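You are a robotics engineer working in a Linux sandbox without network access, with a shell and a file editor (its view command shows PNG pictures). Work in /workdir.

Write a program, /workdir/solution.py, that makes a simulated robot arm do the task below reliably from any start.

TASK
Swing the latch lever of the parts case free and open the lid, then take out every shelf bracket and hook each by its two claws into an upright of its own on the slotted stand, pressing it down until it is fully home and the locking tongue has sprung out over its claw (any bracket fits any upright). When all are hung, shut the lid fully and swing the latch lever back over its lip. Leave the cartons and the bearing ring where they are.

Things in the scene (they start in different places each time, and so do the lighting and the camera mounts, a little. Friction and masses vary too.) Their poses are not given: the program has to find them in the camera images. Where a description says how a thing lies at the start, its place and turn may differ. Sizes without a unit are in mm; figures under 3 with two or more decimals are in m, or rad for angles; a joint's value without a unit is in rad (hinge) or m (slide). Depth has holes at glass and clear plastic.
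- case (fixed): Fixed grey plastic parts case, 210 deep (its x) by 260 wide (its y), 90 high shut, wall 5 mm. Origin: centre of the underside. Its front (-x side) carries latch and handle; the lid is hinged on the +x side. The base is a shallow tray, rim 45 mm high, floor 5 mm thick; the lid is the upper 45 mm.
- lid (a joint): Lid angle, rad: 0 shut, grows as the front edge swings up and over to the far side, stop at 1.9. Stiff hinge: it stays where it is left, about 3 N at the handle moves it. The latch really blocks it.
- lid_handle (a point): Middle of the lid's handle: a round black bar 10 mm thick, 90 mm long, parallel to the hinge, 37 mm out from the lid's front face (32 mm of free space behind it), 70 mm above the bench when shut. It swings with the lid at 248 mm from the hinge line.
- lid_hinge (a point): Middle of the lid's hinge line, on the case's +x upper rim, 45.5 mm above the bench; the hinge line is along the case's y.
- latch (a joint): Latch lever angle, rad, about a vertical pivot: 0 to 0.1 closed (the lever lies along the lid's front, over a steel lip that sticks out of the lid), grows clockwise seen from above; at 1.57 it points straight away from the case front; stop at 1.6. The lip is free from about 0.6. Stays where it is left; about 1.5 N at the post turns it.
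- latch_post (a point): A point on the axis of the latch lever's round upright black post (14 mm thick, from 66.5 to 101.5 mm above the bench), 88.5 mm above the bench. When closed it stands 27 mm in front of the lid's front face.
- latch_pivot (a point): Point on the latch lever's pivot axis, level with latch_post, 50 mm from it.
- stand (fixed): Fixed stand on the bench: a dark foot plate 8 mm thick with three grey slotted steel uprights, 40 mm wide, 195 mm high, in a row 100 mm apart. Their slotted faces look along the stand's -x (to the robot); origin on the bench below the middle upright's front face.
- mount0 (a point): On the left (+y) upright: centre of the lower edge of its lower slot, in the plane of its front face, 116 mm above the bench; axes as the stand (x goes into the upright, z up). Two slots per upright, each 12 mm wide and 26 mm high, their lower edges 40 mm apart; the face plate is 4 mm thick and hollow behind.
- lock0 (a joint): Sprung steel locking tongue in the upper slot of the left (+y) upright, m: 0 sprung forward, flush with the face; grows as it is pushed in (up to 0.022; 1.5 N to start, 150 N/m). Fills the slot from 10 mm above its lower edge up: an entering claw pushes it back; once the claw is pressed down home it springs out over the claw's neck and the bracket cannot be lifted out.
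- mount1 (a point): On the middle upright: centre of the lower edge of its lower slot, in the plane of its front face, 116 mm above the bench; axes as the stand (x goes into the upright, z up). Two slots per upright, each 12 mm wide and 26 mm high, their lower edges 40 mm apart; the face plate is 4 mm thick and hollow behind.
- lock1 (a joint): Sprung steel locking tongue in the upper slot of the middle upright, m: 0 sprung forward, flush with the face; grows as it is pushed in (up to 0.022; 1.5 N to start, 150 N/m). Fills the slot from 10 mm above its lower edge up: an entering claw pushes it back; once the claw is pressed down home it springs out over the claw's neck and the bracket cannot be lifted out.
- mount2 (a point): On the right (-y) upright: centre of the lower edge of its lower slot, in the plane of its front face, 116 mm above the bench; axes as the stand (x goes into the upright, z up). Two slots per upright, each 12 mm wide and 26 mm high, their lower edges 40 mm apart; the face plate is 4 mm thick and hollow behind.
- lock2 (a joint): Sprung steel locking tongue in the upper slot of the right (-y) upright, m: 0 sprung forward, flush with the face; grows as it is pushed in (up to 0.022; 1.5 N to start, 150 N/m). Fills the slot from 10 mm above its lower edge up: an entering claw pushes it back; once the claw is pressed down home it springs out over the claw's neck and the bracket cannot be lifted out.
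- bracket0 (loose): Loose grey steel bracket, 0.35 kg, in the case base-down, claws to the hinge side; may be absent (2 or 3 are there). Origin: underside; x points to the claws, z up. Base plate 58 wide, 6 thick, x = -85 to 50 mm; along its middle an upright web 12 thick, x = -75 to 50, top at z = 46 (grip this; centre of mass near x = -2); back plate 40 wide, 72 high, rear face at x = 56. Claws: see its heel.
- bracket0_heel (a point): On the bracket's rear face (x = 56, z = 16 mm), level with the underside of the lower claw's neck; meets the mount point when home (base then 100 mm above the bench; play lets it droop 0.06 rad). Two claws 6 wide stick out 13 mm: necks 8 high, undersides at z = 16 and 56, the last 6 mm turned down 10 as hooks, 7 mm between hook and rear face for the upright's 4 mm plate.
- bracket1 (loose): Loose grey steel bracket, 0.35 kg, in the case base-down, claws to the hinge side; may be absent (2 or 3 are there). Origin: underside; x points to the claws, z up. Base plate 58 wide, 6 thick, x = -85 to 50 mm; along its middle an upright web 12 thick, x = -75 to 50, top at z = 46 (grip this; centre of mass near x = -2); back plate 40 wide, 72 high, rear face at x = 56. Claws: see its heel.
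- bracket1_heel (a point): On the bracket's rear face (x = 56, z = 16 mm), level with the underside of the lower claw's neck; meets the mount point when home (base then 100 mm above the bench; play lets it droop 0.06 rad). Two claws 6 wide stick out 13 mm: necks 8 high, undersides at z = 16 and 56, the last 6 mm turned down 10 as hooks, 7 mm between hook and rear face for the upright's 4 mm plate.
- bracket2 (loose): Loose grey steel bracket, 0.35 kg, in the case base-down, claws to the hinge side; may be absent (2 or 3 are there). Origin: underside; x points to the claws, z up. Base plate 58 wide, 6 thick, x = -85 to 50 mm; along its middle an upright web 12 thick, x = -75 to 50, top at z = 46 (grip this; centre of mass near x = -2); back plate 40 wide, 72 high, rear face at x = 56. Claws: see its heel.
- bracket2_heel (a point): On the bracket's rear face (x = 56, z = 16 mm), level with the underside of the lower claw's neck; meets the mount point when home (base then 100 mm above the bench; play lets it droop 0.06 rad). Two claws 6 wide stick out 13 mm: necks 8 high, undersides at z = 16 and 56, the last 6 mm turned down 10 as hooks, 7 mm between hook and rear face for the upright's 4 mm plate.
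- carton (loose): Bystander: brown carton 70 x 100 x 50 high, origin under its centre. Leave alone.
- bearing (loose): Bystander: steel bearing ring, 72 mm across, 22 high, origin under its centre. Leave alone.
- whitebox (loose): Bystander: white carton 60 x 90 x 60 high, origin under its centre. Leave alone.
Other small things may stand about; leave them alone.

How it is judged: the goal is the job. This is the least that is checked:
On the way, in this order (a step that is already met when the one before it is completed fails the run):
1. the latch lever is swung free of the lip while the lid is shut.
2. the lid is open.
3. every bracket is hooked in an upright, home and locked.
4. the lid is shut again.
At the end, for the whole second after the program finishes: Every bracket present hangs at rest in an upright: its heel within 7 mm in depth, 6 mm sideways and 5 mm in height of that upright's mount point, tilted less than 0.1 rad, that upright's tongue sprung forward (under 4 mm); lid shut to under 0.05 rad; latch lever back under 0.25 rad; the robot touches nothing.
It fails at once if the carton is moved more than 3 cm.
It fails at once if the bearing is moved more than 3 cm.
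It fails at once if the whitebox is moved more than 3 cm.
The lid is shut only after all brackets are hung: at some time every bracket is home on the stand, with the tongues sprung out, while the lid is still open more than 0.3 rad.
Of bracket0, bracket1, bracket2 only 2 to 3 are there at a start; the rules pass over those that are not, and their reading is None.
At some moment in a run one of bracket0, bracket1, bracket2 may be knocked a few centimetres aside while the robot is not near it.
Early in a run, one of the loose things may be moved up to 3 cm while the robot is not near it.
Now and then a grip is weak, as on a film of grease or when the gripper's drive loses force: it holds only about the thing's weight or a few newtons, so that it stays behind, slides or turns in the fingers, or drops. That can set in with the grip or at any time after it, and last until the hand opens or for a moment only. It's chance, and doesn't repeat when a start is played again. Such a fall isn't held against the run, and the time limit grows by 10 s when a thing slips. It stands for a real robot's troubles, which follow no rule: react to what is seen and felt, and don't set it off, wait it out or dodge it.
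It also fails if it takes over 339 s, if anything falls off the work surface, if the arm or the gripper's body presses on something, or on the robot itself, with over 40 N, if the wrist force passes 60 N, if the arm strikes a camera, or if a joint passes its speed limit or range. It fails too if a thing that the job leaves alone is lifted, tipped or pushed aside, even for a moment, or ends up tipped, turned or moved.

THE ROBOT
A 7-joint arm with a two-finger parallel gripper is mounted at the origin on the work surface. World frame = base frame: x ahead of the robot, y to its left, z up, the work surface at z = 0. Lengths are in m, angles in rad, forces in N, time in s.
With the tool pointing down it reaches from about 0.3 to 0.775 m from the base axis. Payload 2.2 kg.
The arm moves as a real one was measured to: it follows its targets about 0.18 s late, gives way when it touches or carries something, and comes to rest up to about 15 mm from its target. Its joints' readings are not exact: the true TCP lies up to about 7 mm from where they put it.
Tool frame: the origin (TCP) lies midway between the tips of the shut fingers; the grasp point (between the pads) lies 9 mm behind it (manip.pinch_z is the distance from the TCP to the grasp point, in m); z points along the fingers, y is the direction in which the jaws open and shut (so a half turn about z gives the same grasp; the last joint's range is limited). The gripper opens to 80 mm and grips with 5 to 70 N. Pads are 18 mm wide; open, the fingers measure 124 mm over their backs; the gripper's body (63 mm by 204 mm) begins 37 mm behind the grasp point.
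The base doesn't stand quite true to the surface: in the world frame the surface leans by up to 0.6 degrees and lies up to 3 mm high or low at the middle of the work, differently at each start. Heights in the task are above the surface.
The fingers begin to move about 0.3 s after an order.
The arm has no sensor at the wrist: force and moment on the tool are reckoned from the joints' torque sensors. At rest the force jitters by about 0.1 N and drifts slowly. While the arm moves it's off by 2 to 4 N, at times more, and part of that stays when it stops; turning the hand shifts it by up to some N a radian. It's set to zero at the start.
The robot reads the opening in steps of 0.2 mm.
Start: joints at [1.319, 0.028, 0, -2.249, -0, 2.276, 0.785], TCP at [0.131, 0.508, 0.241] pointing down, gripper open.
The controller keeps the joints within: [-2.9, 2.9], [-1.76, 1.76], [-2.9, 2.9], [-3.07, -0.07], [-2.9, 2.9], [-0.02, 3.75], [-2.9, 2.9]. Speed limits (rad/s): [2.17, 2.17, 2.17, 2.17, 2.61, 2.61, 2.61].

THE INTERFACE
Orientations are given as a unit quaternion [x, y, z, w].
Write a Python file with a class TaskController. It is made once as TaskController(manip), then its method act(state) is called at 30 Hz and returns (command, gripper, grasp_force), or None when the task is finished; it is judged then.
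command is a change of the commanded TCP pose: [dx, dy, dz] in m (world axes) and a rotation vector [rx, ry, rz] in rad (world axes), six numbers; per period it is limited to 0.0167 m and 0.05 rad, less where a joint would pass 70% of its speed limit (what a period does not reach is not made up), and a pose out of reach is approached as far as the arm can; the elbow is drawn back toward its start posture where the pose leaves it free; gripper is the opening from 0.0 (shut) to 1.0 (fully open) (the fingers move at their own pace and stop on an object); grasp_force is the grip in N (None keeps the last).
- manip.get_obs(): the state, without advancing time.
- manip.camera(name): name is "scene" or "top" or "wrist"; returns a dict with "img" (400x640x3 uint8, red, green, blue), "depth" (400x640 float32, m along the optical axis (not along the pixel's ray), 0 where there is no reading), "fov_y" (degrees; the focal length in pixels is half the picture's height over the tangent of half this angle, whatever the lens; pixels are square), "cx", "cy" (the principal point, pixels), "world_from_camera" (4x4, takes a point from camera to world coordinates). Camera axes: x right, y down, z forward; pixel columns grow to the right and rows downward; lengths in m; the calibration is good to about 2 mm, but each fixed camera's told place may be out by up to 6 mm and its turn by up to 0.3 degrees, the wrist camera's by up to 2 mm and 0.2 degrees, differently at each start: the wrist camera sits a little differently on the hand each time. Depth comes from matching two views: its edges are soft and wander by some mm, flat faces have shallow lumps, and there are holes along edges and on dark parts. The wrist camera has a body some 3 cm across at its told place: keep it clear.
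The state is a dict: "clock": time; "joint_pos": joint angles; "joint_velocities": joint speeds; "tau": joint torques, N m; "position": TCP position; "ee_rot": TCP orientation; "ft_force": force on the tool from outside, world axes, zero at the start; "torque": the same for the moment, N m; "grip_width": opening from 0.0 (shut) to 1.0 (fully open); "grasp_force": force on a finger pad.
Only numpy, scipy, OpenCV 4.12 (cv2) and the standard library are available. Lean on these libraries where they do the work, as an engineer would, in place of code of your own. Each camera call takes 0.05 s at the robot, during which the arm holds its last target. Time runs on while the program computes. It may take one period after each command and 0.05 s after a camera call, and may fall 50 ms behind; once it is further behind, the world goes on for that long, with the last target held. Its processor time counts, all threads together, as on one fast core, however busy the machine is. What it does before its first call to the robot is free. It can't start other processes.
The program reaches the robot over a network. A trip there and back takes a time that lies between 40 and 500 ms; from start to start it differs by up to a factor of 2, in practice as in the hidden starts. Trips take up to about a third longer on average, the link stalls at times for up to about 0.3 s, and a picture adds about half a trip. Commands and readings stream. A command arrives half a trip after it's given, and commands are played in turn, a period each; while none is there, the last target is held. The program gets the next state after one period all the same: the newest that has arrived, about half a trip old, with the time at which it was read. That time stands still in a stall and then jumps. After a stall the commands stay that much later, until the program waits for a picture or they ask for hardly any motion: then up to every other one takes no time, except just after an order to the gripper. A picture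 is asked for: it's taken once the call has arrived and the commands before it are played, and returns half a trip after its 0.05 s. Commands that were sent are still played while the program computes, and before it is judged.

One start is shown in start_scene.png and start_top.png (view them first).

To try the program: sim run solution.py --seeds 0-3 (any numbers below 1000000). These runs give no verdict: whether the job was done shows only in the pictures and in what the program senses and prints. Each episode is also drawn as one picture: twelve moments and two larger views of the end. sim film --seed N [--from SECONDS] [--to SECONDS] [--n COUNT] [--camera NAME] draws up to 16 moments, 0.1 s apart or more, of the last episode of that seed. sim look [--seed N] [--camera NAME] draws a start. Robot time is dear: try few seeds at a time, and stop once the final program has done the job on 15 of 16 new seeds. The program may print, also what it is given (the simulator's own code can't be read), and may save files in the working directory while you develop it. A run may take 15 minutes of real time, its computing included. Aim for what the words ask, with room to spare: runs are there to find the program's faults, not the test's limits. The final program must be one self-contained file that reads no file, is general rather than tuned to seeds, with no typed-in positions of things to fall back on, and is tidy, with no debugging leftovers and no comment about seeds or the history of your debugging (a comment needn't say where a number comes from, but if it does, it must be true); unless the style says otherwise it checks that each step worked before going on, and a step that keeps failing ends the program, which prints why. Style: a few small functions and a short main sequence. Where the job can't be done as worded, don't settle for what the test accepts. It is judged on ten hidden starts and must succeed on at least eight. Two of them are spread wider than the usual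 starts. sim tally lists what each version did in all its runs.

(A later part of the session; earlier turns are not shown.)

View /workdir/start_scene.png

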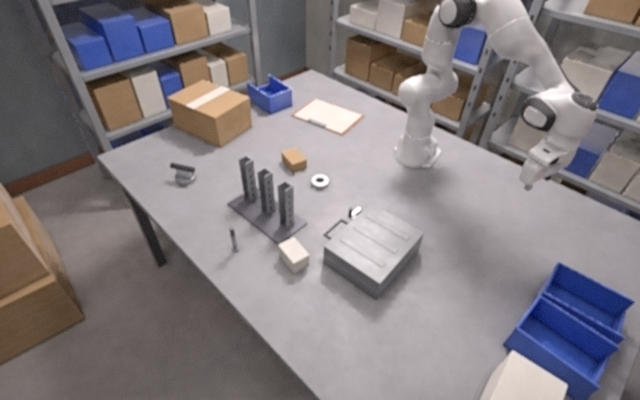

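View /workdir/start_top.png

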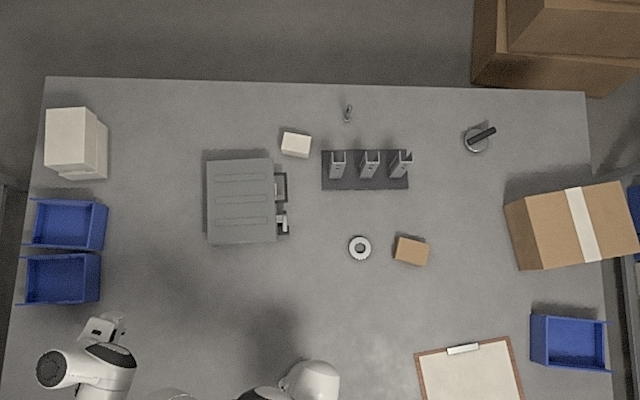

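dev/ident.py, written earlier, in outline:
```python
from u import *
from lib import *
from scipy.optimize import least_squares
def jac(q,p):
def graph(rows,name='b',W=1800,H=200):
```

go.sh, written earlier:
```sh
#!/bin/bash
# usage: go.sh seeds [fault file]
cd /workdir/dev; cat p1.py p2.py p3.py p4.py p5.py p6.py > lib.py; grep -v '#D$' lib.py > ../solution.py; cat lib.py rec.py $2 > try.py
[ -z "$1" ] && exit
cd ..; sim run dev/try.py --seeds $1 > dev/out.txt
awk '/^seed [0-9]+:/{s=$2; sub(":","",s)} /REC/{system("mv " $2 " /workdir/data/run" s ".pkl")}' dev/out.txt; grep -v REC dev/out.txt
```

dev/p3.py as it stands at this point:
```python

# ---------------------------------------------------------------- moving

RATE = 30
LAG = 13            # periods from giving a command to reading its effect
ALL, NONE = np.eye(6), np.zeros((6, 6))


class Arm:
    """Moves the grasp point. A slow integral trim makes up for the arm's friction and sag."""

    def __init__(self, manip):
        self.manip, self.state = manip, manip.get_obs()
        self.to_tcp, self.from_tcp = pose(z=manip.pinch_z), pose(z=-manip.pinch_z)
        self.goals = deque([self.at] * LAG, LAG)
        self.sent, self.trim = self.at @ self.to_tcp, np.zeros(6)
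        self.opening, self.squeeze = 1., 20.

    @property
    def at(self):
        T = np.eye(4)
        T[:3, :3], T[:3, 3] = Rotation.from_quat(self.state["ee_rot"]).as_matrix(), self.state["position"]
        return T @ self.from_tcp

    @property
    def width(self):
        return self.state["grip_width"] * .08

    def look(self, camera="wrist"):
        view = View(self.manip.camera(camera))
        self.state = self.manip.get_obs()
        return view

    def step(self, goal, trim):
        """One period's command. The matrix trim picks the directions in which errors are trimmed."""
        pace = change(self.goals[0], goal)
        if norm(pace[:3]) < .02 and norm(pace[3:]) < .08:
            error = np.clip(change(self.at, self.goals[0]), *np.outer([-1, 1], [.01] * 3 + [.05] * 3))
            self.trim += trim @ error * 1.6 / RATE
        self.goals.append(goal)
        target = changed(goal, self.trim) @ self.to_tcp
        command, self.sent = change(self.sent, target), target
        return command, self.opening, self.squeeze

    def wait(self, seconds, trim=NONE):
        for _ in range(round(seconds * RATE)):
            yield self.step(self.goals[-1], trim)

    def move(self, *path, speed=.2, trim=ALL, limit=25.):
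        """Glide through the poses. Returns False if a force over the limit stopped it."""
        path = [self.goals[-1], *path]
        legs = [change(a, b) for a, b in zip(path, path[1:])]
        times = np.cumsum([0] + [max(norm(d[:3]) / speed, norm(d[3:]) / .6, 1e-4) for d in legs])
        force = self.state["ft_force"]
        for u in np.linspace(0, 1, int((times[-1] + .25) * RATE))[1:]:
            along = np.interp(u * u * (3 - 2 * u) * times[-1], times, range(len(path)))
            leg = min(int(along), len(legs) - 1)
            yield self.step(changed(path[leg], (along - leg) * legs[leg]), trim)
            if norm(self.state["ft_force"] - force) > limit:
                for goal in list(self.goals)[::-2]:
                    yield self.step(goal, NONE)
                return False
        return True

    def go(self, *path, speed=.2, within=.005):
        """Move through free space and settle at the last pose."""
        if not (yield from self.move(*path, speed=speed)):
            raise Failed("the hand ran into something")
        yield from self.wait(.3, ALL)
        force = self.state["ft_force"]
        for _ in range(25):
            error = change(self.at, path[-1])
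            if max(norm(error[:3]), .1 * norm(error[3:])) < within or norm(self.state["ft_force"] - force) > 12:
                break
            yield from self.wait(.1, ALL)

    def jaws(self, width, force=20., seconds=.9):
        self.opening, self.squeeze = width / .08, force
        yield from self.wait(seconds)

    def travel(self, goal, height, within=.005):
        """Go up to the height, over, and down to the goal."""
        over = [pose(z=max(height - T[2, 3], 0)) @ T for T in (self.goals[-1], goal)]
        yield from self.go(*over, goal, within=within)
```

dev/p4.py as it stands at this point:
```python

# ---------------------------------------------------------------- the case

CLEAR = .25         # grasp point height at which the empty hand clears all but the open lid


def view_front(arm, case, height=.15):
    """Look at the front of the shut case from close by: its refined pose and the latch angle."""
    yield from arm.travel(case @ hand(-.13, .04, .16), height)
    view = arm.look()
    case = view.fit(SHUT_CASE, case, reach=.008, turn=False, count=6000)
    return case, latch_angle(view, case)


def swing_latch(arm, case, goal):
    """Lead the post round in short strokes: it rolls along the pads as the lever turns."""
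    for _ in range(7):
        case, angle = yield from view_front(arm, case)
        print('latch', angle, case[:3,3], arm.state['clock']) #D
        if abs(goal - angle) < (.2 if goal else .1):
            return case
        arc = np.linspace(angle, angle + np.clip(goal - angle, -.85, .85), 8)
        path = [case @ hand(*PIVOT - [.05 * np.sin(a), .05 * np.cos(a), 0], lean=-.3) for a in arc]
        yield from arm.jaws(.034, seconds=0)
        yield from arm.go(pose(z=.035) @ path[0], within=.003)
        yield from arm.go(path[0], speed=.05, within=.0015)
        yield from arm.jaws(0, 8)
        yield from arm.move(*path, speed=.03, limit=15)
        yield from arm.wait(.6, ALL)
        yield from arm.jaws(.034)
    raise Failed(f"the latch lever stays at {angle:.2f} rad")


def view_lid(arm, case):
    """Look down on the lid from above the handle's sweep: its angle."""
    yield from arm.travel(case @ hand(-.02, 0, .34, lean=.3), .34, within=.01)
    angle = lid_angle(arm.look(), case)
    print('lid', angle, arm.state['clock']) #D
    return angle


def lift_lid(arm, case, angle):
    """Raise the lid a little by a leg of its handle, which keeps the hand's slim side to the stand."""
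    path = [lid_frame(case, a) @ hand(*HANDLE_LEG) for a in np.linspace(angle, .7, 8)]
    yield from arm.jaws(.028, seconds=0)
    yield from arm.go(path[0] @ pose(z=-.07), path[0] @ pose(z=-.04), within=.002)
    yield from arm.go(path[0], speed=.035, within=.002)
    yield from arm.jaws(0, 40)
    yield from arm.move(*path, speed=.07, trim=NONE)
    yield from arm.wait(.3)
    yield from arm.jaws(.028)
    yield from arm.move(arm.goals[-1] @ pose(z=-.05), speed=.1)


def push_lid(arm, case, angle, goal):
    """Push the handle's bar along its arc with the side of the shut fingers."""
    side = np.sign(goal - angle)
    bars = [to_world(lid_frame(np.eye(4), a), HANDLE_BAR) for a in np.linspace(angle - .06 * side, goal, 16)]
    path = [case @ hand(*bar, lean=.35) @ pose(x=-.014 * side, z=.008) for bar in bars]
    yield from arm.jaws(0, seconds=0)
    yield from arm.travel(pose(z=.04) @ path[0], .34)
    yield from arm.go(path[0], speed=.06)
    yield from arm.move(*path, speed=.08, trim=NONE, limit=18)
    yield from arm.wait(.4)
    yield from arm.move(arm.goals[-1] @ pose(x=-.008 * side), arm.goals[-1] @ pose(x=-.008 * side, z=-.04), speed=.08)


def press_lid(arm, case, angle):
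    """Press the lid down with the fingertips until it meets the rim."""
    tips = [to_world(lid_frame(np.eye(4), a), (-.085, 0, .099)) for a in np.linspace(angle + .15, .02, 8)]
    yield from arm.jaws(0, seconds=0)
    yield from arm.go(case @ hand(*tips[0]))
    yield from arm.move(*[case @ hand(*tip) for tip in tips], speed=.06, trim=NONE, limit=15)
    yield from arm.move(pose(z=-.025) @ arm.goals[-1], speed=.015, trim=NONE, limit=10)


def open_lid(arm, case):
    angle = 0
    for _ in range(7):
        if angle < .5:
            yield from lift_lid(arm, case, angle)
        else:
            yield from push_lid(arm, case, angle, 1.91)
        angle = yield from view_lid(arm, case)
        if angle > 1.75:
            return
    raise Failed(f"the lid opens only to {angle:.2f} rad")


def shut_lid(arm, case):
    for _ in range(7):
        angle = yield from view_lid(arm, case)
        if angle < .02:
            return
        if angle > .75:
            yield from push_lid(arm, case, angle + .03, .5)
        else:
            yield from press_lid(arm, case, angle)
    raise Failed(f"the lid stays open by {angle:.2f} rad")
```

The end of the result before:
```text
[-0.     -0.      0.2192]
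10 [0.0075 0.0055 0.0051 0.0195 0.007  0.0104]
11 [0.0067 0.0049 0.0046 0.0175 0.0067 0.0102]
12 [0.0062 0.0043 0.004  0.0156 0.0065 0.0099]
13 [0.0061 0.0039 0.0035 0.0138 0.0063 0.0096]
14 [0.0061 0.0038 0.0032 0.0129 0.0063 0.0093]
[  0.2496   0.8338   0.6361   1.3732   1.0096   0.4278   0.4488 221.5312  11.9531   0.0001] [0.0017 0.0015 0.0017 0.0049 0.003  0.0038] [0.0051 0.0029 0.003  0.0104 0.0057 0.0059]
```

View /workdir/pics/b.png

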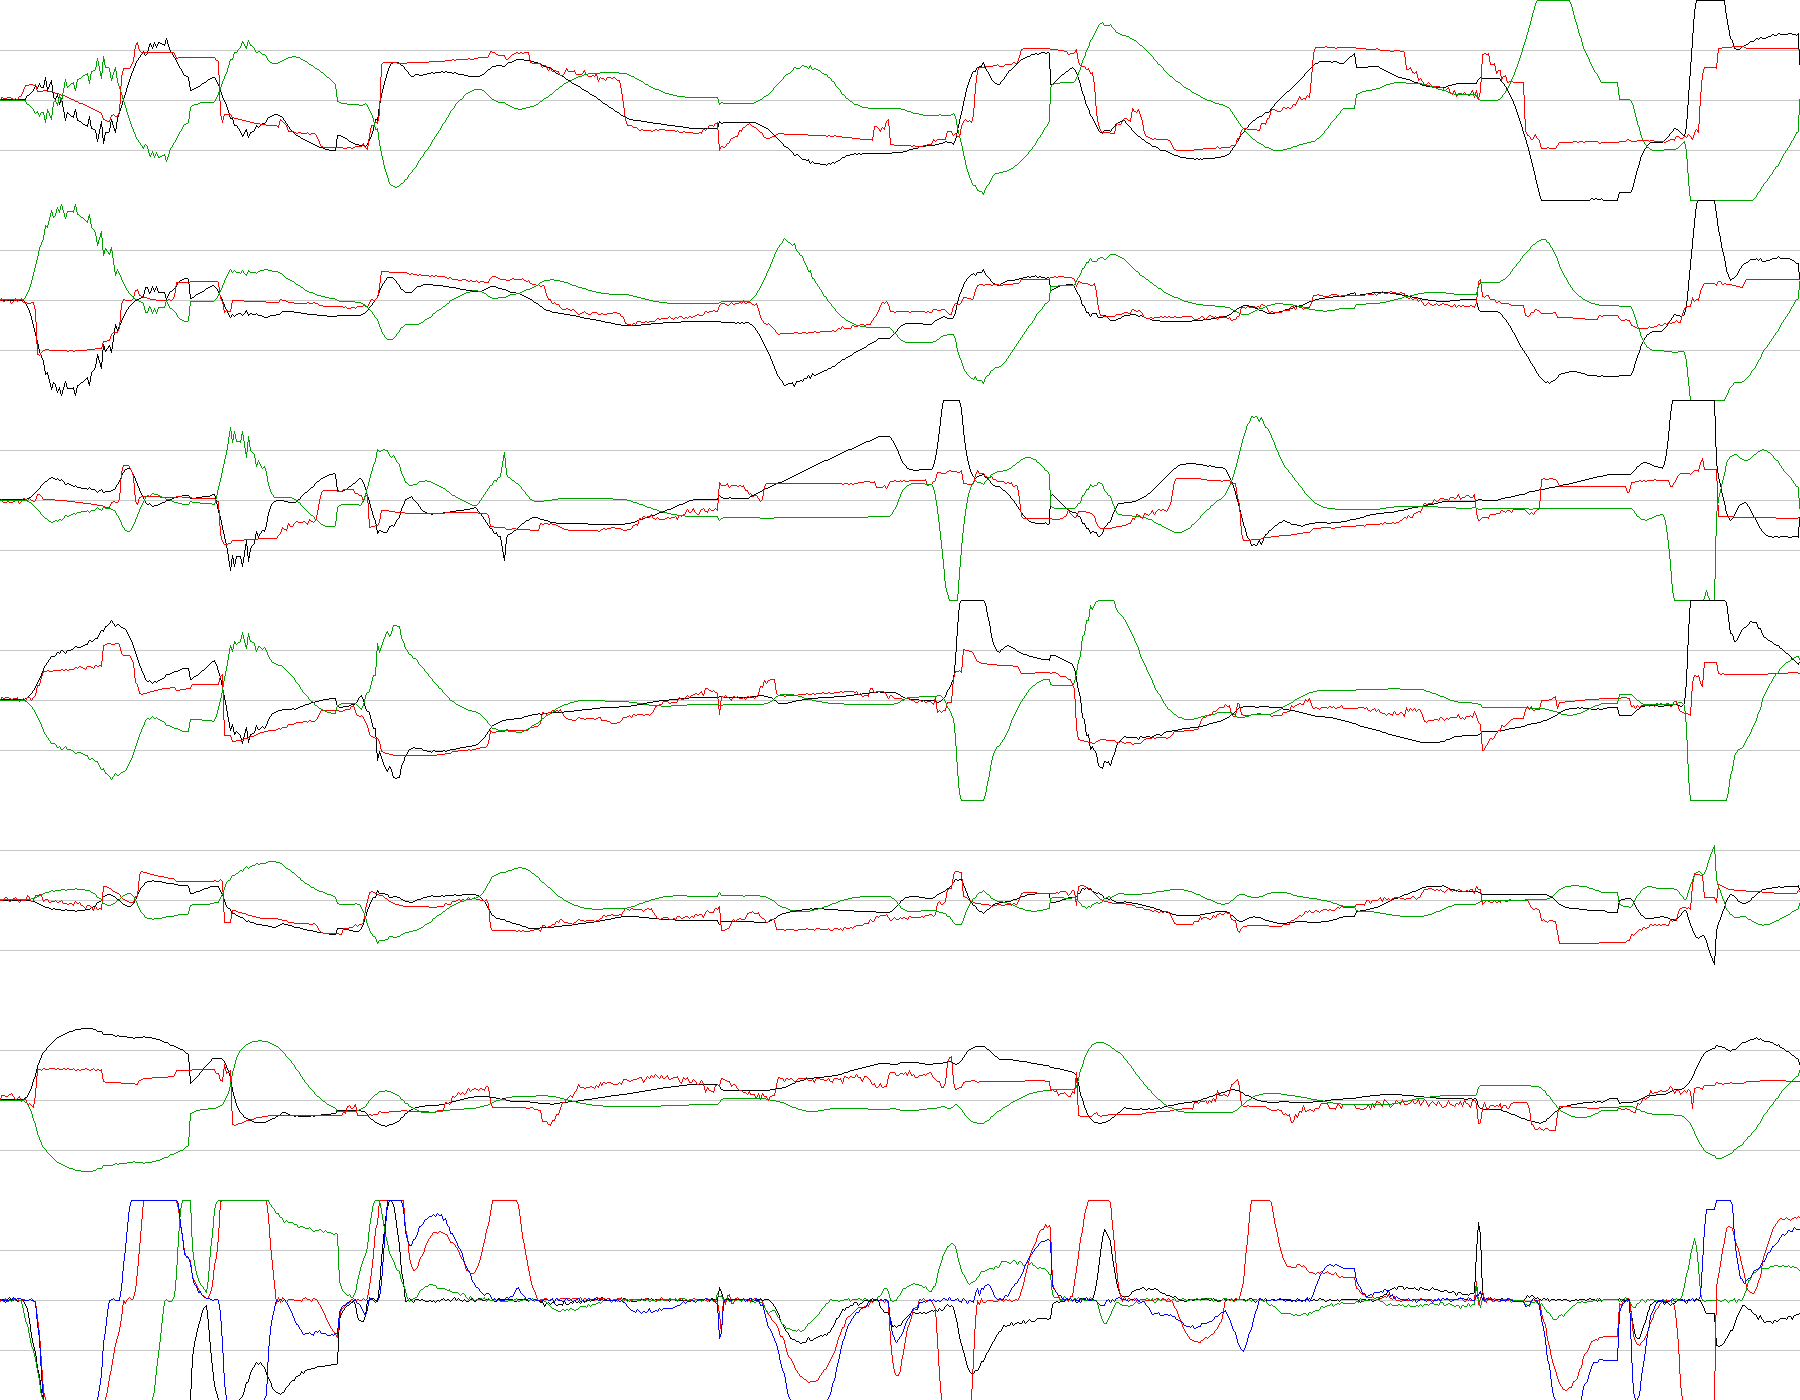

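```bash
cd /workdir/dev; cat > free.py <<'E'
def job(arm):
    rng=np.random.default_rng(0)
    for B in (pose(.52,.25,.25,1.45),pose(.5,-.15,.27,0)):
        yield from arm.move(B@hand(0,0,0,.3),trim=NONE)
        for i in range(10):
            d=np.zeros(3); d[i%3]=rng.choice([-.03,.03])
            yield from arm.move(B@hand(*d,.3),speed=rng.choice([.02,.05]),trim=NONE)
            yield from arm.wait(.8)
E
./go.sh 1-2 free.py; cat > id2.py <<'E'
from ident import *
from scipy.signal import lfilter
for sd in (1,2):
  _,L,_=run(sd);t=np.array([l[0]['clock'] for l in L]);print(np.unique(np.round(np.diff(t)*120),return_counts=True))
  J=np.array([jac(l[0]['joint_pos'],l[2][:3,3])[0] for l in L]);qd=np.array([l[0]['joint_velocities'] for l in L]);q=np.array([l[0]['joint_pos'] for l in L])
  for lag in (5,6,7,8):
    E=np.array([change(L[i][2],L[max(i-lag,0)][1]) for i in range(len(L))])
    S=np.zeros(7);SS=[]
    for d in np.diff(q,axis=0,prepend=q[:1]): S=np.clip(S+d/.0002,-1,1);SS.append(S)
    def pred(x):
        K=J.transpose(0,2,1)@np.diag([x[7]]*3+[x[8]]*3)@J+np.diag([40,30,50,25,35,25,10])
        return (J@(np.linalg.solve(K,(np.array(SS)*x[:7])[...,None])+x[9]*qd[...,None]))[...,0]
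    def pred2(x): return (J@((np.array(SS)*x[:7])[...,None]+x[7]*qd[...,None]))[...,0]
    w=np.array([1,1,1,.3,.3,.3])
    for p,x0 in ((pred,[1]*4+[.4]*3+[400,15,.15]),(pred2,[.01]*7+[.15])):
        r=least_squares(lambda x:((p(x)-E)*w).ravel(),x0,x_scale=x0,loss='cauchy',f_scale=.001,bounds=(1e-5,5e3));print(lag,r.x,np.median(abs(p(r.x)-E),0),r.cost*1e3)
P=pred2(r.x);graph([(.016 if a<3 else .05,E[:,a],P[:,a]) for a in range(6)]+[(.2,*qd.T[[0,1,2,3]])])
E
python3 id2.py
```

View /workdir/pics/b.png

```text
seed 1: ran (53.17 s)
  peaks (forces smoothed over 0.04 s; joint_speed as a share of its limit): {'wrist_N': 0.79, 'joint_speed': 0.34}
  printed:
seed 2: ran (53.18 s)
  peaks (forces smoothed over 0.04 s; joint_speed as a share of its limit): {'wrist_N': 0.78, 'joint_speed': 0.34}
  printed:
seed 1 drawn, picture: /workdir/pics/film_20_1.png
seed 2 drawn, picture: /workdir/pics/film_20_2.png
2 run
(array([ 0.,  2.,  3.,  4.,  5.,  6., 16.]), array([  5,  36, 248, 985, 238,  40,   1]))
5 [  0.1457   0.778    0.1701   0.9212   0.5276   0.4156   0.3196 306.2742  11.6574   0.2302] [0.0024 0.0019 0.0015 0.0048 0.0043 0.0099] 7.57328676246869
5 [0.     0.0053 0.0016 0.0039 0.009  0.0109 0.0135 0.2395] [0.0041 0.0024 0.0018 0.0052 0.0041 0.0113] 8.681389624296873
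6 [  0.1826   0.7879   0.2086   0.9294   0.5301   0.4122   0.3182 301.5143  11.5113   0.2   ] [0.0023 0.0018 0.0014 0.0048 0.0042 0.0095] 7.34442793680356
6 [0.     0.0055 0.002  0.0041 0.0091 0.011  0.0139 0.2064] [0.0041 0.0023 0.0017 0.005  0.004  0.0111] 8.506383788449638
7 [  0.2225   0.7969   0.2549   0.9342   0.5314   0.4107   0.3198 295.4166  11.425    0.1661] [0.0022 0.0017 0.0014 0.0048 0.0041 0.0093] 7.125499333847961
7 [0.     0.0056 0.0021 0.0042 0.0092 0.0111 0.014  0.1726] [0.0041 0.0022 0.0016 0.0048 0.004  0.0106] 8.355204524057944
8 [  0.2708   0.7948   0.312    0.935    0.5269   0.4066   0.3172 286.8369  10.6358   0.1335] [0.0022 0.0016 0.0014 0.0048 0.004  0.0088] 6.919152182044944
8 [0.     0.0057 0.0022 0.0043 0.0092 0.0112 0.0145 0.1381] [0.0041 0.0022 0.0015 0.0047 0.004  0.0101] 8.217603250773427
(array([ 0.,  1.,  2.,  3.,  4.,  5.,  6.,  7.,  8., 10., 12., 14., 15., 19., 22., 25., 26.]), array([ 28,   4,  48, 278, 864, 272,  49,   1,   1,   1,   1,   1,   1,   1,   1,   1,   1]))
5 [  0.1309   0.843    0.1822   0.9477   0.5473   0.4222   0.3413 307.6974  13.1946   0.2249] [0.0024 0.0022 0.0016 0.0048 0.0043 0.01  ] 7.851637490241633
5 [0.     0.0055 0.0017 0.004  0.0092 0.0109 0.0134 0.2404] [0.0043 0.0026 0.0019 0.0052 0.0043 0.0112] 8.955913391379635
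6 [  0.1644   0.8609   0.2102   0.9509   0.5489   0.4183   0.3384 303.3197  13.0185   0.1966] [0.0023 0.0021 0.0016 0.0048 0.0042 0.0095] 7.632386861968892
6 [0.     0.0056 0.002  0.0042 0.0093 0.011  0.0136 0.2066] [0.0042 0.0026 0.0018 0.0051 0.0042 0.0108] 8.786849336527458
7 [  0.1992   0.8741   0.2394   0.9497   0.5482   0.4148   0.3365 297.3138  12.6996   0.1653] [0.0022 0.0019 0.0015 0.0048 0.0041 0.0091] 7.419223964283774
7 [0.     0.0057 0.0019 0.0043 0.0094 0.011  0.0135 0.1725] [0.0043 0.0026 0.0017 0.0049 0.0041 0.0102] 8.639190015426166
8 [  0.2424   0.8712   0.2814   0.946    0.543    0.4092   0.3309 287.8564  11.7532   0.1334] [0.0022 0.0018 0.0015 0.0047 0.004  0.0087] 7.222851706894547
8 [0.     0.0058 0.0021 0.0043 0.0093 0.0111 0.0141 0.1381] [0.0042 0.0024 0.0016 0.0049 0.004  0.0096] 8.506121430849072
```

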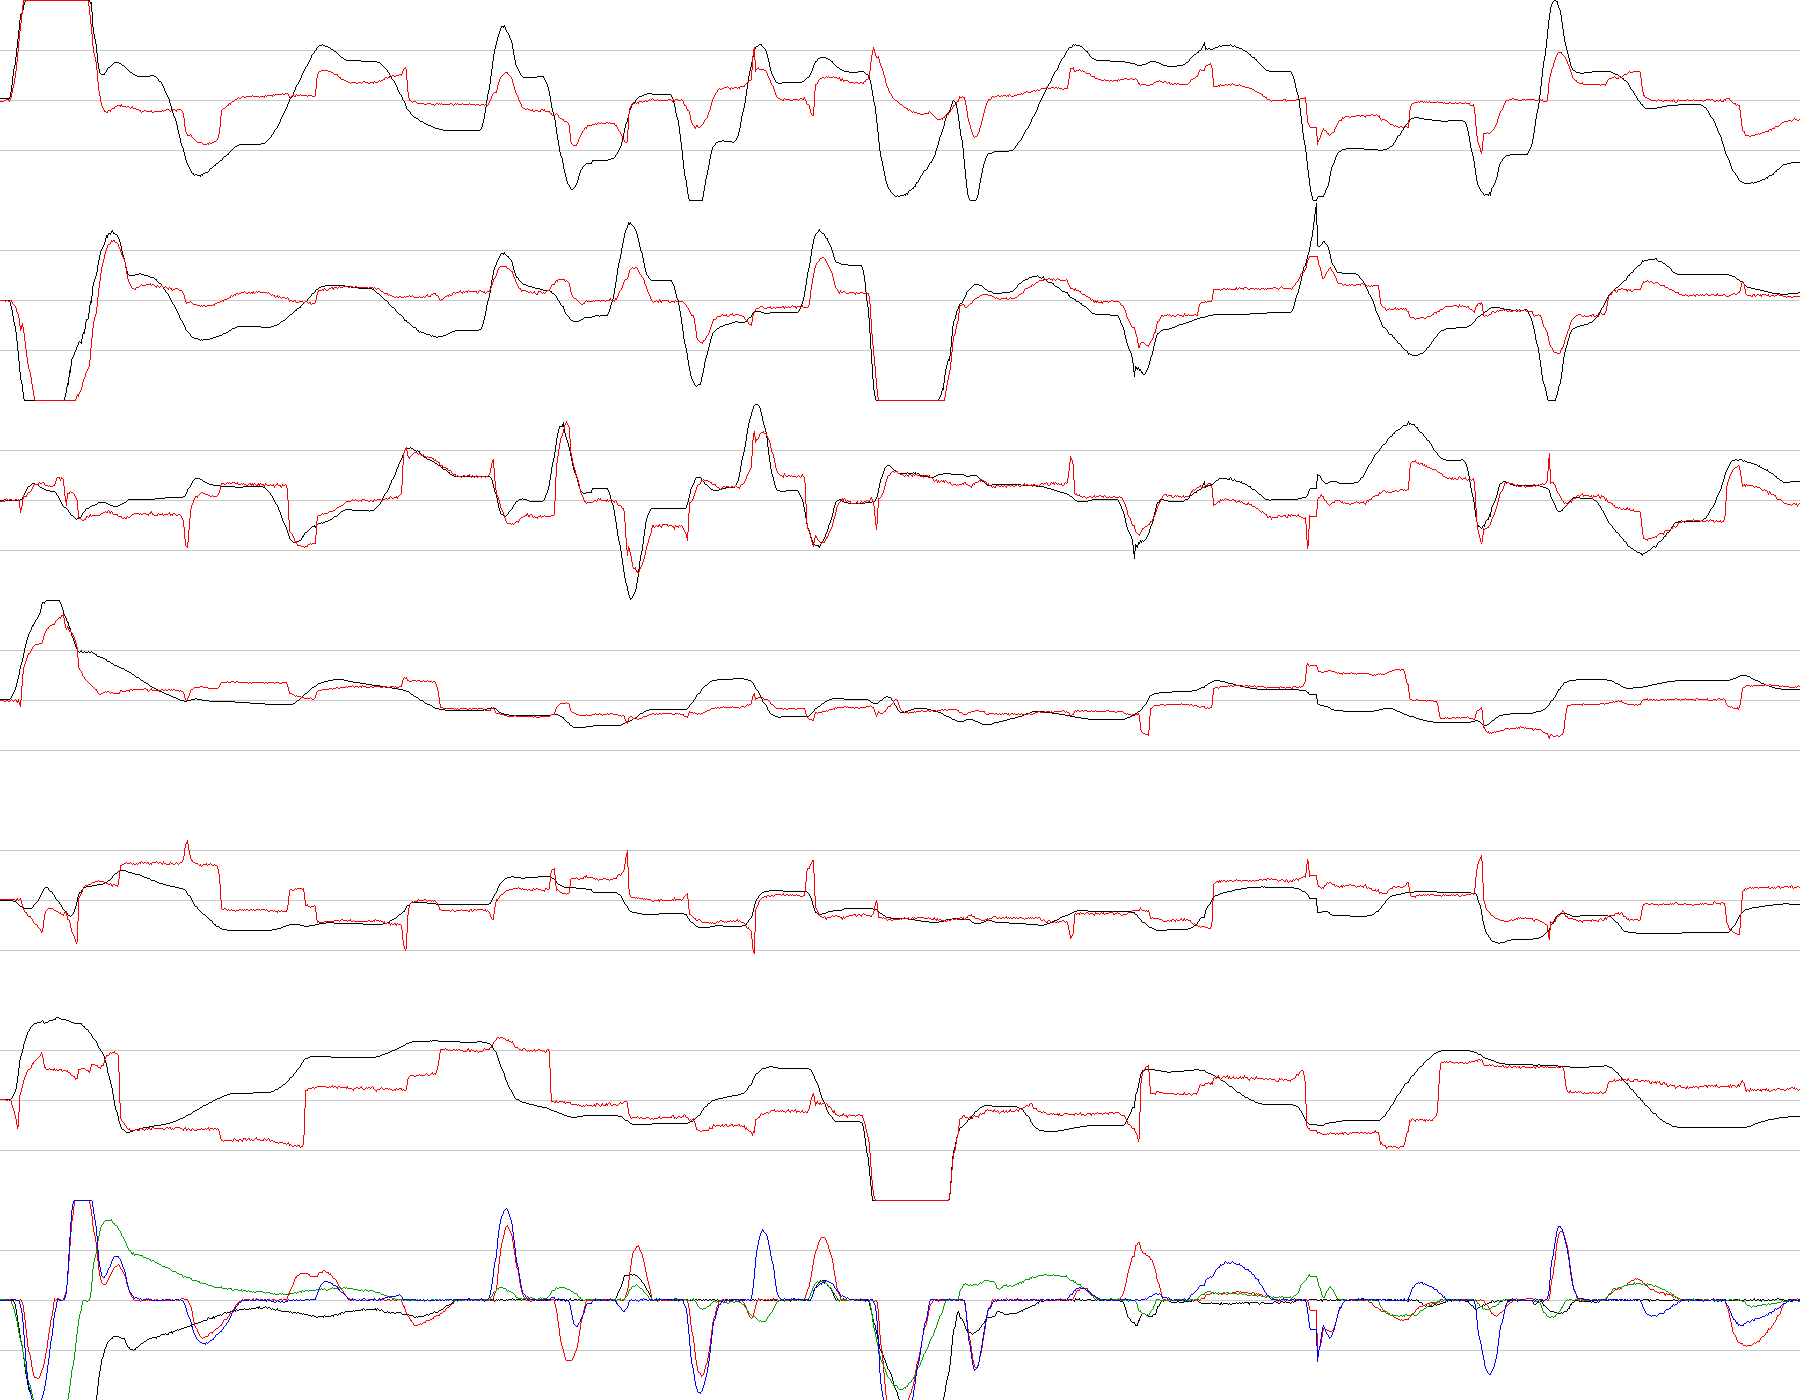

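```bash
cd /workdir/dev; cat > id3.py <<'E'
from ident import *
KQ=np.diag([40,30,50,25,35,25,10.])
for sd,lag in ((2,6),(1,6)):
  _,L,_=run(sd)
  J=np.array([jac(l[0]['joint_pos'],l[2][:3,3])[0] for l in L]);qd=np.array([l[0]['joint_velocities'] for l in L])
  E=np.array([change(L[i][2],L[max(i-lag,0)][1]) for i in range(len(L))]);e=(np.linalg.pinv(J)@E[...,None])
  for off in (0,.1):
   Jf=np.array([jac(l[0]['joint_pos'],to_world(l[2],[0,0,-off]))[0] for l in L])
   for kx,kr in ((0,0),(200,10),(750,15),(400,15)):
    K=Jf.transpose(0,2,1)@np.diag([kx]*3+[kr]*3)@Jf+KQ
    tau=(K@(e-.18*qd[...,None]))[...,0];ok=(abs(qd)>.008)&(abs(qd).max(1,keepdims=True)<.2)
    print(off,kx,np.array([np.median((tau*np.sign(qd))[ok[:,j],j]) for j in range(7)]).round(2),np.array([np.std((tau*np.sign(qd))[ok[:,j],j])/np.median((tau*np.sign(qd))[ok[:,j],j]) for j in range(7)]).round(2))
graph([(2.5,tau[:,a],qd[:,a]*20) for a in range(7)])
E
python3 id3.py
```

View /workdir/pics/b.png

```text
0 0 [-0.04  0.63 -0.04  0.73  0.88  0.46  0.29] [-6.07  0.63 -8.    0.49  0.34  0.56  0.4 ]
0 200 [-0.06  0.93  0.04  1.19  0.92  0.5   0.56] [-8.68  0.61 13.38  0.42  0.33  0.32  0.27]
0 750 [0.18 1.56 0.13 2.68 0.96 0.39 0.65] [7.28 0.92 9.4  0.42 0.38 1.8  0.27]
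0 400 [-0.02  1.21  0.06  1.72  0.95  0.57  0.65] [-34.33   0.71  13.22   0.41   0.34   0.54   0.27]
0.1 0 [-0.04  0.63 -0.04  0.73  0.88  0.46  0.29] [-6.07  0.63 -8.    0.49  0.34  0.56  0.4 ]
0.1 200 [-0.04  1.03  0.03  1.09  0.92  0.51  0.56] [-13.17   0.57  15.48   0.41   0.31   0.35   0.27]
0.1 750 [0.25 2.05 0.25 2.22 0.92 0.4  0.65] [5.22 0.66 4.95 0.43 0.31 0.7  0.27]
0.1 400 [0.01 1.4  0.08 1.48 0.93 0.47 0.65] [55.8   0.61  9.26  0.41  0.31  0.32  0.27]
0 0 [-0.03  0.59 -0.08  0.62  0.88  0.42  0.27] [-9.55  0.62 -3.93  0.5   0.35  0.51  0.39]
0 200 [-0.05  0.91 -0.08  1.07  0.92  0.48  0.56] [-9.61  0.57 -5.25  0.36  0.33  0.28  0.26]
0 750 [ 0.22  1.38 -0.11  2.38  0.96  0.44  0.65] [ 5.27  0.85 -9.02  0.34  0.37  1.37  0.28]
0 400 [-0.    1.12 -0.09  1.55  0.95  0.57  0.65] [-386.21    0.66   -7.14    0.34    0.33    0.46    0.28]
0.1 0 [-0.03  0.59 -0.08  0.62  0.88  0.42  0.27] [-9.55  0.62 -3.93  0.5   0.35  0.51  0.39]
0.1 200 [-0.02  1.01 -0.05  0.97  0.91  0.48  0.56] [-18.13   0.54  -9.24   0.35   0.32   0.33   0.26]
0.1 750 [ 0.27  1.87 -0.09  2.07  0.91  0.41  0.65] [  3.97   0.61 -10.97   0.31   0.32   0.59   0.28]
0.1 400 [ 0.06  1.36 -0.04  1.34  0.93  0.47  0.65] [ 10.15   0.55 -17.4    0.32   0.31   0.3    0.28]
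```

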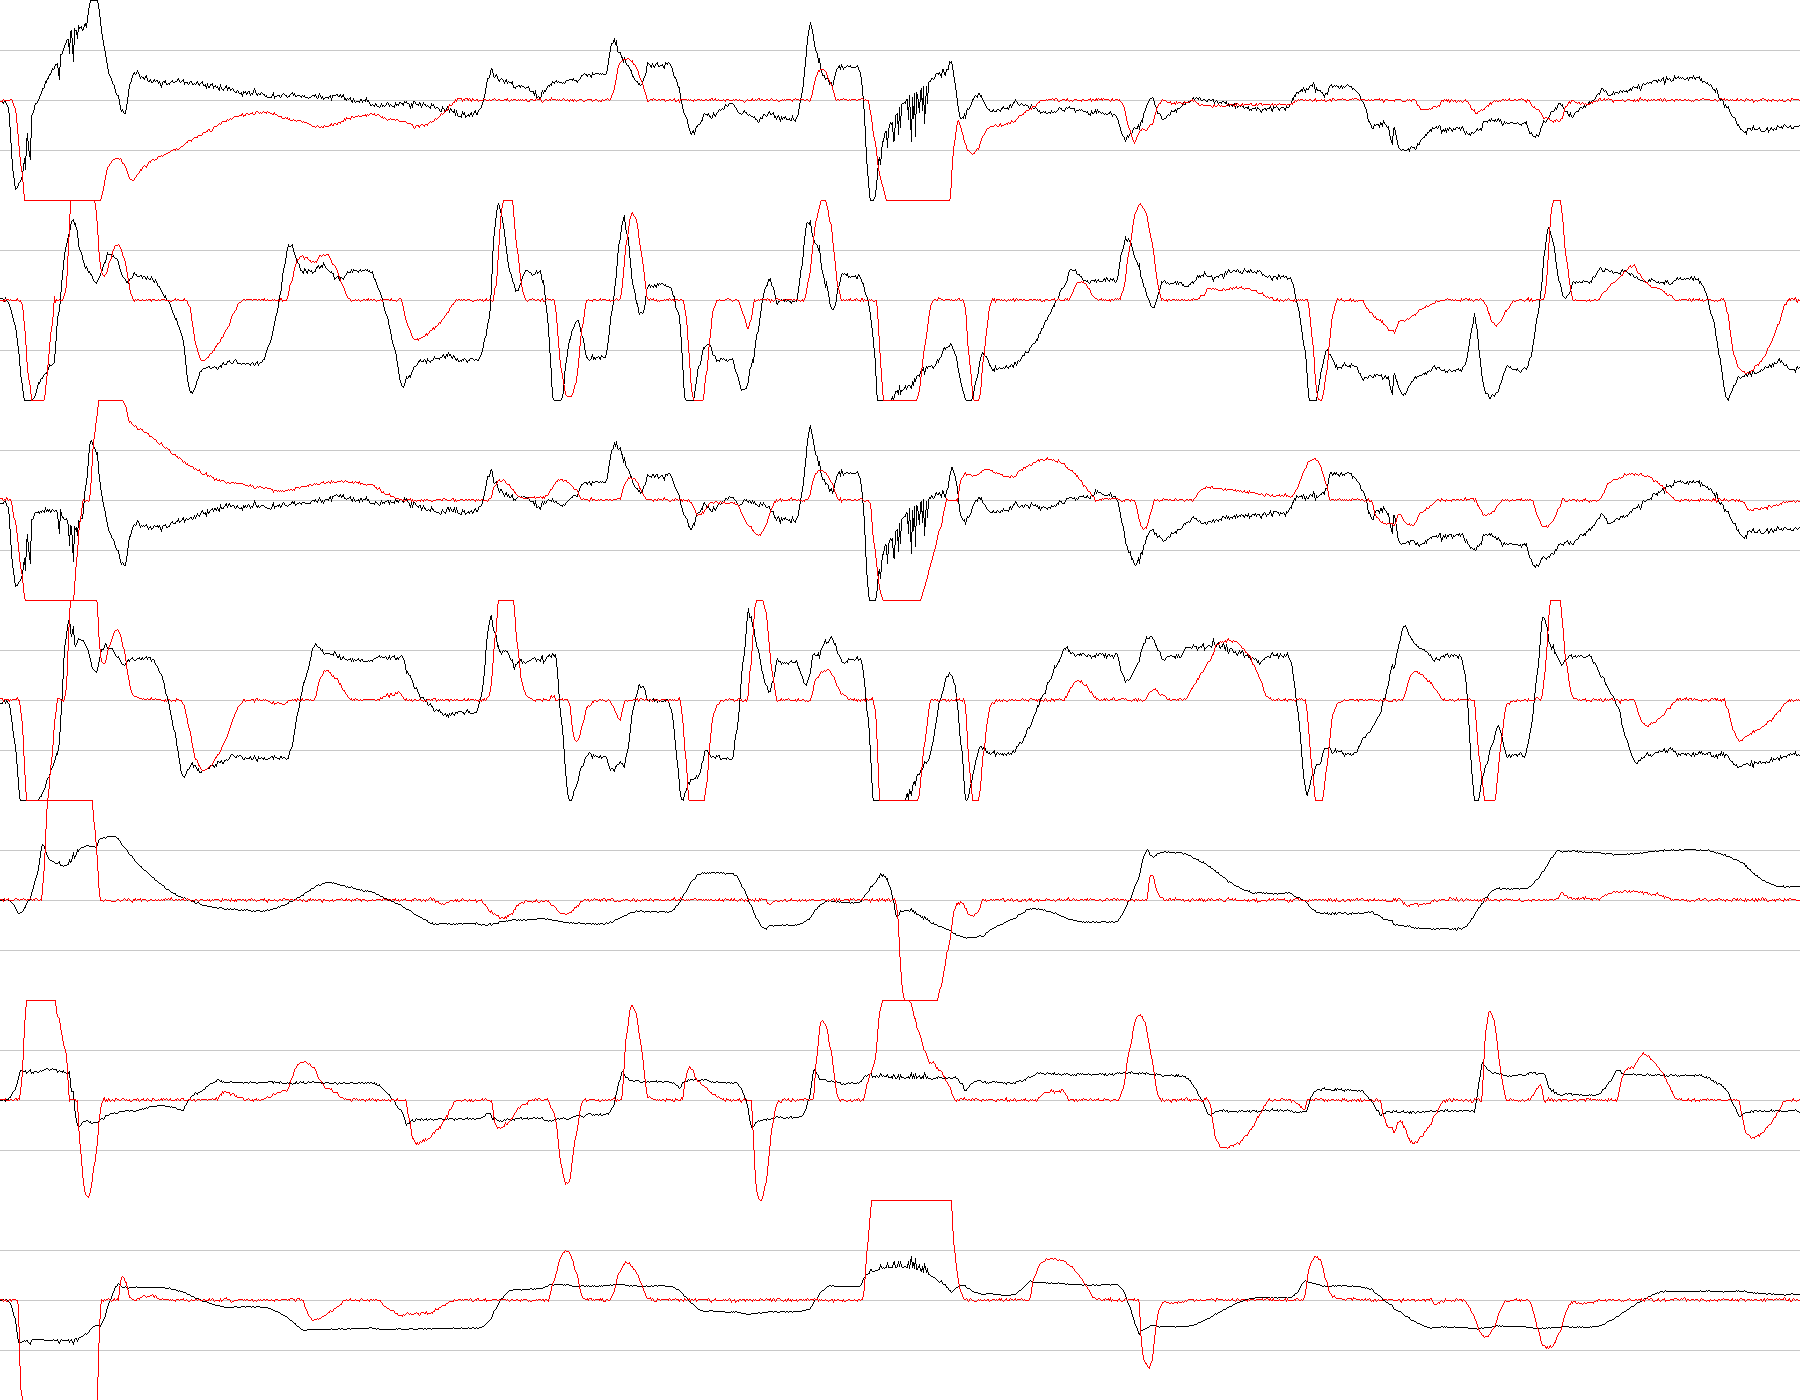

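```bash
cd /workdir/dev; cat > p3.py <<'E'

# ---------------------------------------------------------------- moving

RATE = 30
LAG = 12            # periods from giving a command to reading its effect
ALL, NONE = np.eye(6), np.zeros((6, 6))
LINKS = [pose(x=a, roll=twist * np.pi / 2) @ pose(z=d) for a, d, twist in
         [(0, .333, 0), (0, 0, -1), (0, .316, 1), (.0825, 0, 1), (-.0825, .384, -1), (0, 0, 1), (.088, 0, 1)]]
# The arm as a spring with dry friction in its joints (N m, backwards and forwards).
JOINT_SPRING, FLANGE_SPRING = np.diag([40, 30, 50, 25, 35, 25, 10]), np.diag([400] * 3 + [15] * 3)
FRICTION = .9 * np.array([[-.4, -1.6, -.5, -1.4, -.6, -.35, -.7], [.4, .65, .5, 1.05, 1.1, .48, .38]])


def mechanics(joints, point):
    """Jacobian of a point of the hand, and the shift of its target that gives unit joint torques."""
    T, frames = np.eye(4), []
    for link, turn in zip(LINKS, Rotation.from_rotvec(np.outer(joints, [0, 0, 1])).as_matrix()):
        T = T @ link
        T[:3, :3] = T[:3, :3] @ turn
        frames.append(T[:3, 2:].T)
    axes, origins = np.swapaxes(frames, 0, 1)
    J, flange = (np.c_[np.cross(axes, p - origins), axes].T for p in (point, to_world(T, [0, 0, .107])))
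    return J, J @ np.linalg.inv(JOINT_SPRING + flange.T @ FLANGE_SPRING @ flange)


class Arm:
    """Moves the grasp point. Joint friction and the load are offset, and a slow trim does the rest."""

    def __init__(self, manip):
        self.manip, self.state = manip, manip.get_obs()
        self.to_tcp, self.from_tcp = pose(z=manip.pinch_z), pose(z=-manip.pinch_z)
        self.goals = deque([self.at] * LAG, LAG)
        self.sent = self.at @ self.to_tcp
        self.trim, self.drag, self.push = np.zeros(6), np.zeros(7), np.zeros(3)
        self.opening, self.squeeze = 1., 20.

    @property
    def at(self):
        T = np.eye(4)
        T[:3, :3], T[:3, 3] = Rotation.from_quat(self.state["ee_rot"]).as_matrix(), self.state["position"]
        return T @ self.from_tcp

    @property
    def goal(self):
        return self.goals[-1]

    @property
    def width(self):
        return self.state["grip_width"] * .08

    def look(self, camera="wrist"):
        shot = self.manip.camera(camera)
        self.state = self.manip.get_obs()
        return View(shot)

    def step(self, goal, trim):
        """One period's command. The matrix trim picks the directions in which errors are trimmed."""
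        J, give = mechanics(self.state["joint_pos"], self.at[:3, 3])
        pace, error = change(self.goals[0], goal), np.zeros(6)
        if norm(pace[:3]) < .015 and norm(pace[3:]) < .06:
            error = trim @ np.clip(change(self.at, self.goals[0]), *np.outer([-1, 1], [.008] * 3 + [.04] * 3))
        self.trim += 1.2 / RATE * error
        wanted = np.linalg.pinv(J) @ (change(self.goal, goal) + 2.5 / RATE * error)
        self.drag = np.clip(self.drag + np.clip(wanted / .006, -.15, .15) * np.ptp(FRICTION, axis=0), *FRICTION)
        self.goals.append(goal)
        target = changed(goal, self.trim + give @ (self.drag + self.push @ J[:3])) @ self.to_tcp
        command = change(self.sent, target)
        command /= max(1, norm(command[:3]) / .014, norm(command[3:]) / .04)
        self.sent = changed(self.sent, command)
        return command, self.opening, self.squeeze

    def wait(self, seconds, trim=NONE):
        end = self.state["clock"] + seconds
        while self.state["clock"] < end:
            yield self.step(self.goal, trim)

    def move(self, *path, speed=.2, trim=ALL, limit=25.):
        """Glide through the poses. Returns False if a force over the limit stopped it."""
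        path = [self.goal, *path]
        legs = [change(a, b) for a, b in zip(path, path[1:])]
        times = np.cumsum([0] + [max(norm(d[:3]) / speed, norm(d[3:]) / .6, 1e-4) for d in legs])
        force = self.state["ft_force"]
        for u in np.linspace(0, 1, int((times[-1] + .25) * RATE))[1:]:
            along = np.interp(u * u * (3 - 2 * u) * times[-1], times, range(len(path)))
            leg = min(int(along), len(legs) - 1)
            yield self.step(changed(path[leg], (along - leg) * legs[leg]), trim)
            if norm(self.state["ft_force"] - force) > limit:
                for goal in list(self.goals)[::-2]:
                    yield self.step(goal, NONE)
                return False
        return True

    def go(self, *path, speed=.2, within=.005):
        """Move through free space and settle at the last pose."""
        if not (yield from self.move(*path, speed=speed)):
            raise Failed("the hand ran into something")
        yield from self.wait(.4, ALL)
        force = self.state["ft_force"]
        for _ in range(20):
            error = change(self.at, path[-1])
            if max(norm(error[:3]), .1 * norm(error[3:])) < within or norm(self.state["ft_force"] - force) > 10:
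                break
            yield from self.wait(.09, ALL)

    def set_jaws(self, width, force=20.):
        self.opening, self.squeeze = width / .08, force

    def jaws(self, width, force=20.):
        """Open or shut the jaws and wait for them to stop."""
        self.set_jaws(width, force)
        yield from self.wait(.5)
        for _ in range(12):
            before = self.width
            yield from self.wait(.11)
            arrived = abs(self.width - width) < .002 or (width == 0 and self.state["grasp_force"] > .5)
            if arrived and abs(self.width - before) < .0005:
                break

    def travel(self, goal, height, within=.005):
        """Go up to the height, over, and down to the goal."""
        over = [pose(z=max(height - T[2, 3], 0)) @ T for T in (self.goal, goal)]
        yield from self.go(*over, goal, within=within)

E
sed -i -E 's/yield from arm.jaws\(([.0-9]+), seconds=0\)/arm.set_jaws(\1)/; s/arm.goals\[-1\]/arm.goal/g; s/hand\(-.13, .04, .16\)/hand(-.16, .04, .18)/' p4.py p5.py
cat > free.py <<'E'
def job(arm):
    rng=np.random.default_rng(0)
    for B in (pose(.52,.25,.25,1.45),pose(.5,-.15,.27,0)):
        yield from arm.move(B@hand(0,0,0,.3))
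        yield from arm.wait(1.2,ALL)
        for i in range(7):
            d=np.zeros(3); d[i%3]=rng.choice([-.03,.03])
            yield from arm.move(B@hand(*d,.3),speed=rng.choice([.02,.05]))
            yield from arm.wait(1.2,ALL)
E
./go.sh 2 free.py; python3 -c "
from ident import *
_,L,_=run(2)
G=np.array([change(L[max(i-12,0)][1],L[i][2]) for i in range(len(L))]);V=np.array([change(L[max(i-13,0)][1],L[max(i-12,0)][1]) for i in range(len(L))])
graph([(.008 if a<3 else .04,G[:,a],V[:,a]*3) for a in range(6)])"
```

View /workdir/pics/b.png

```text
seed 2: ran (46.56 s)
  peaks (forces smoothed over 0.04 s; joint_speed as a share of its limit): {'wrist_N': 0.68, 'joint_speed': 0.34}
  printed:
seed 2 drawn, picture: /workdir/pics/film_21_2.png
1 run
```

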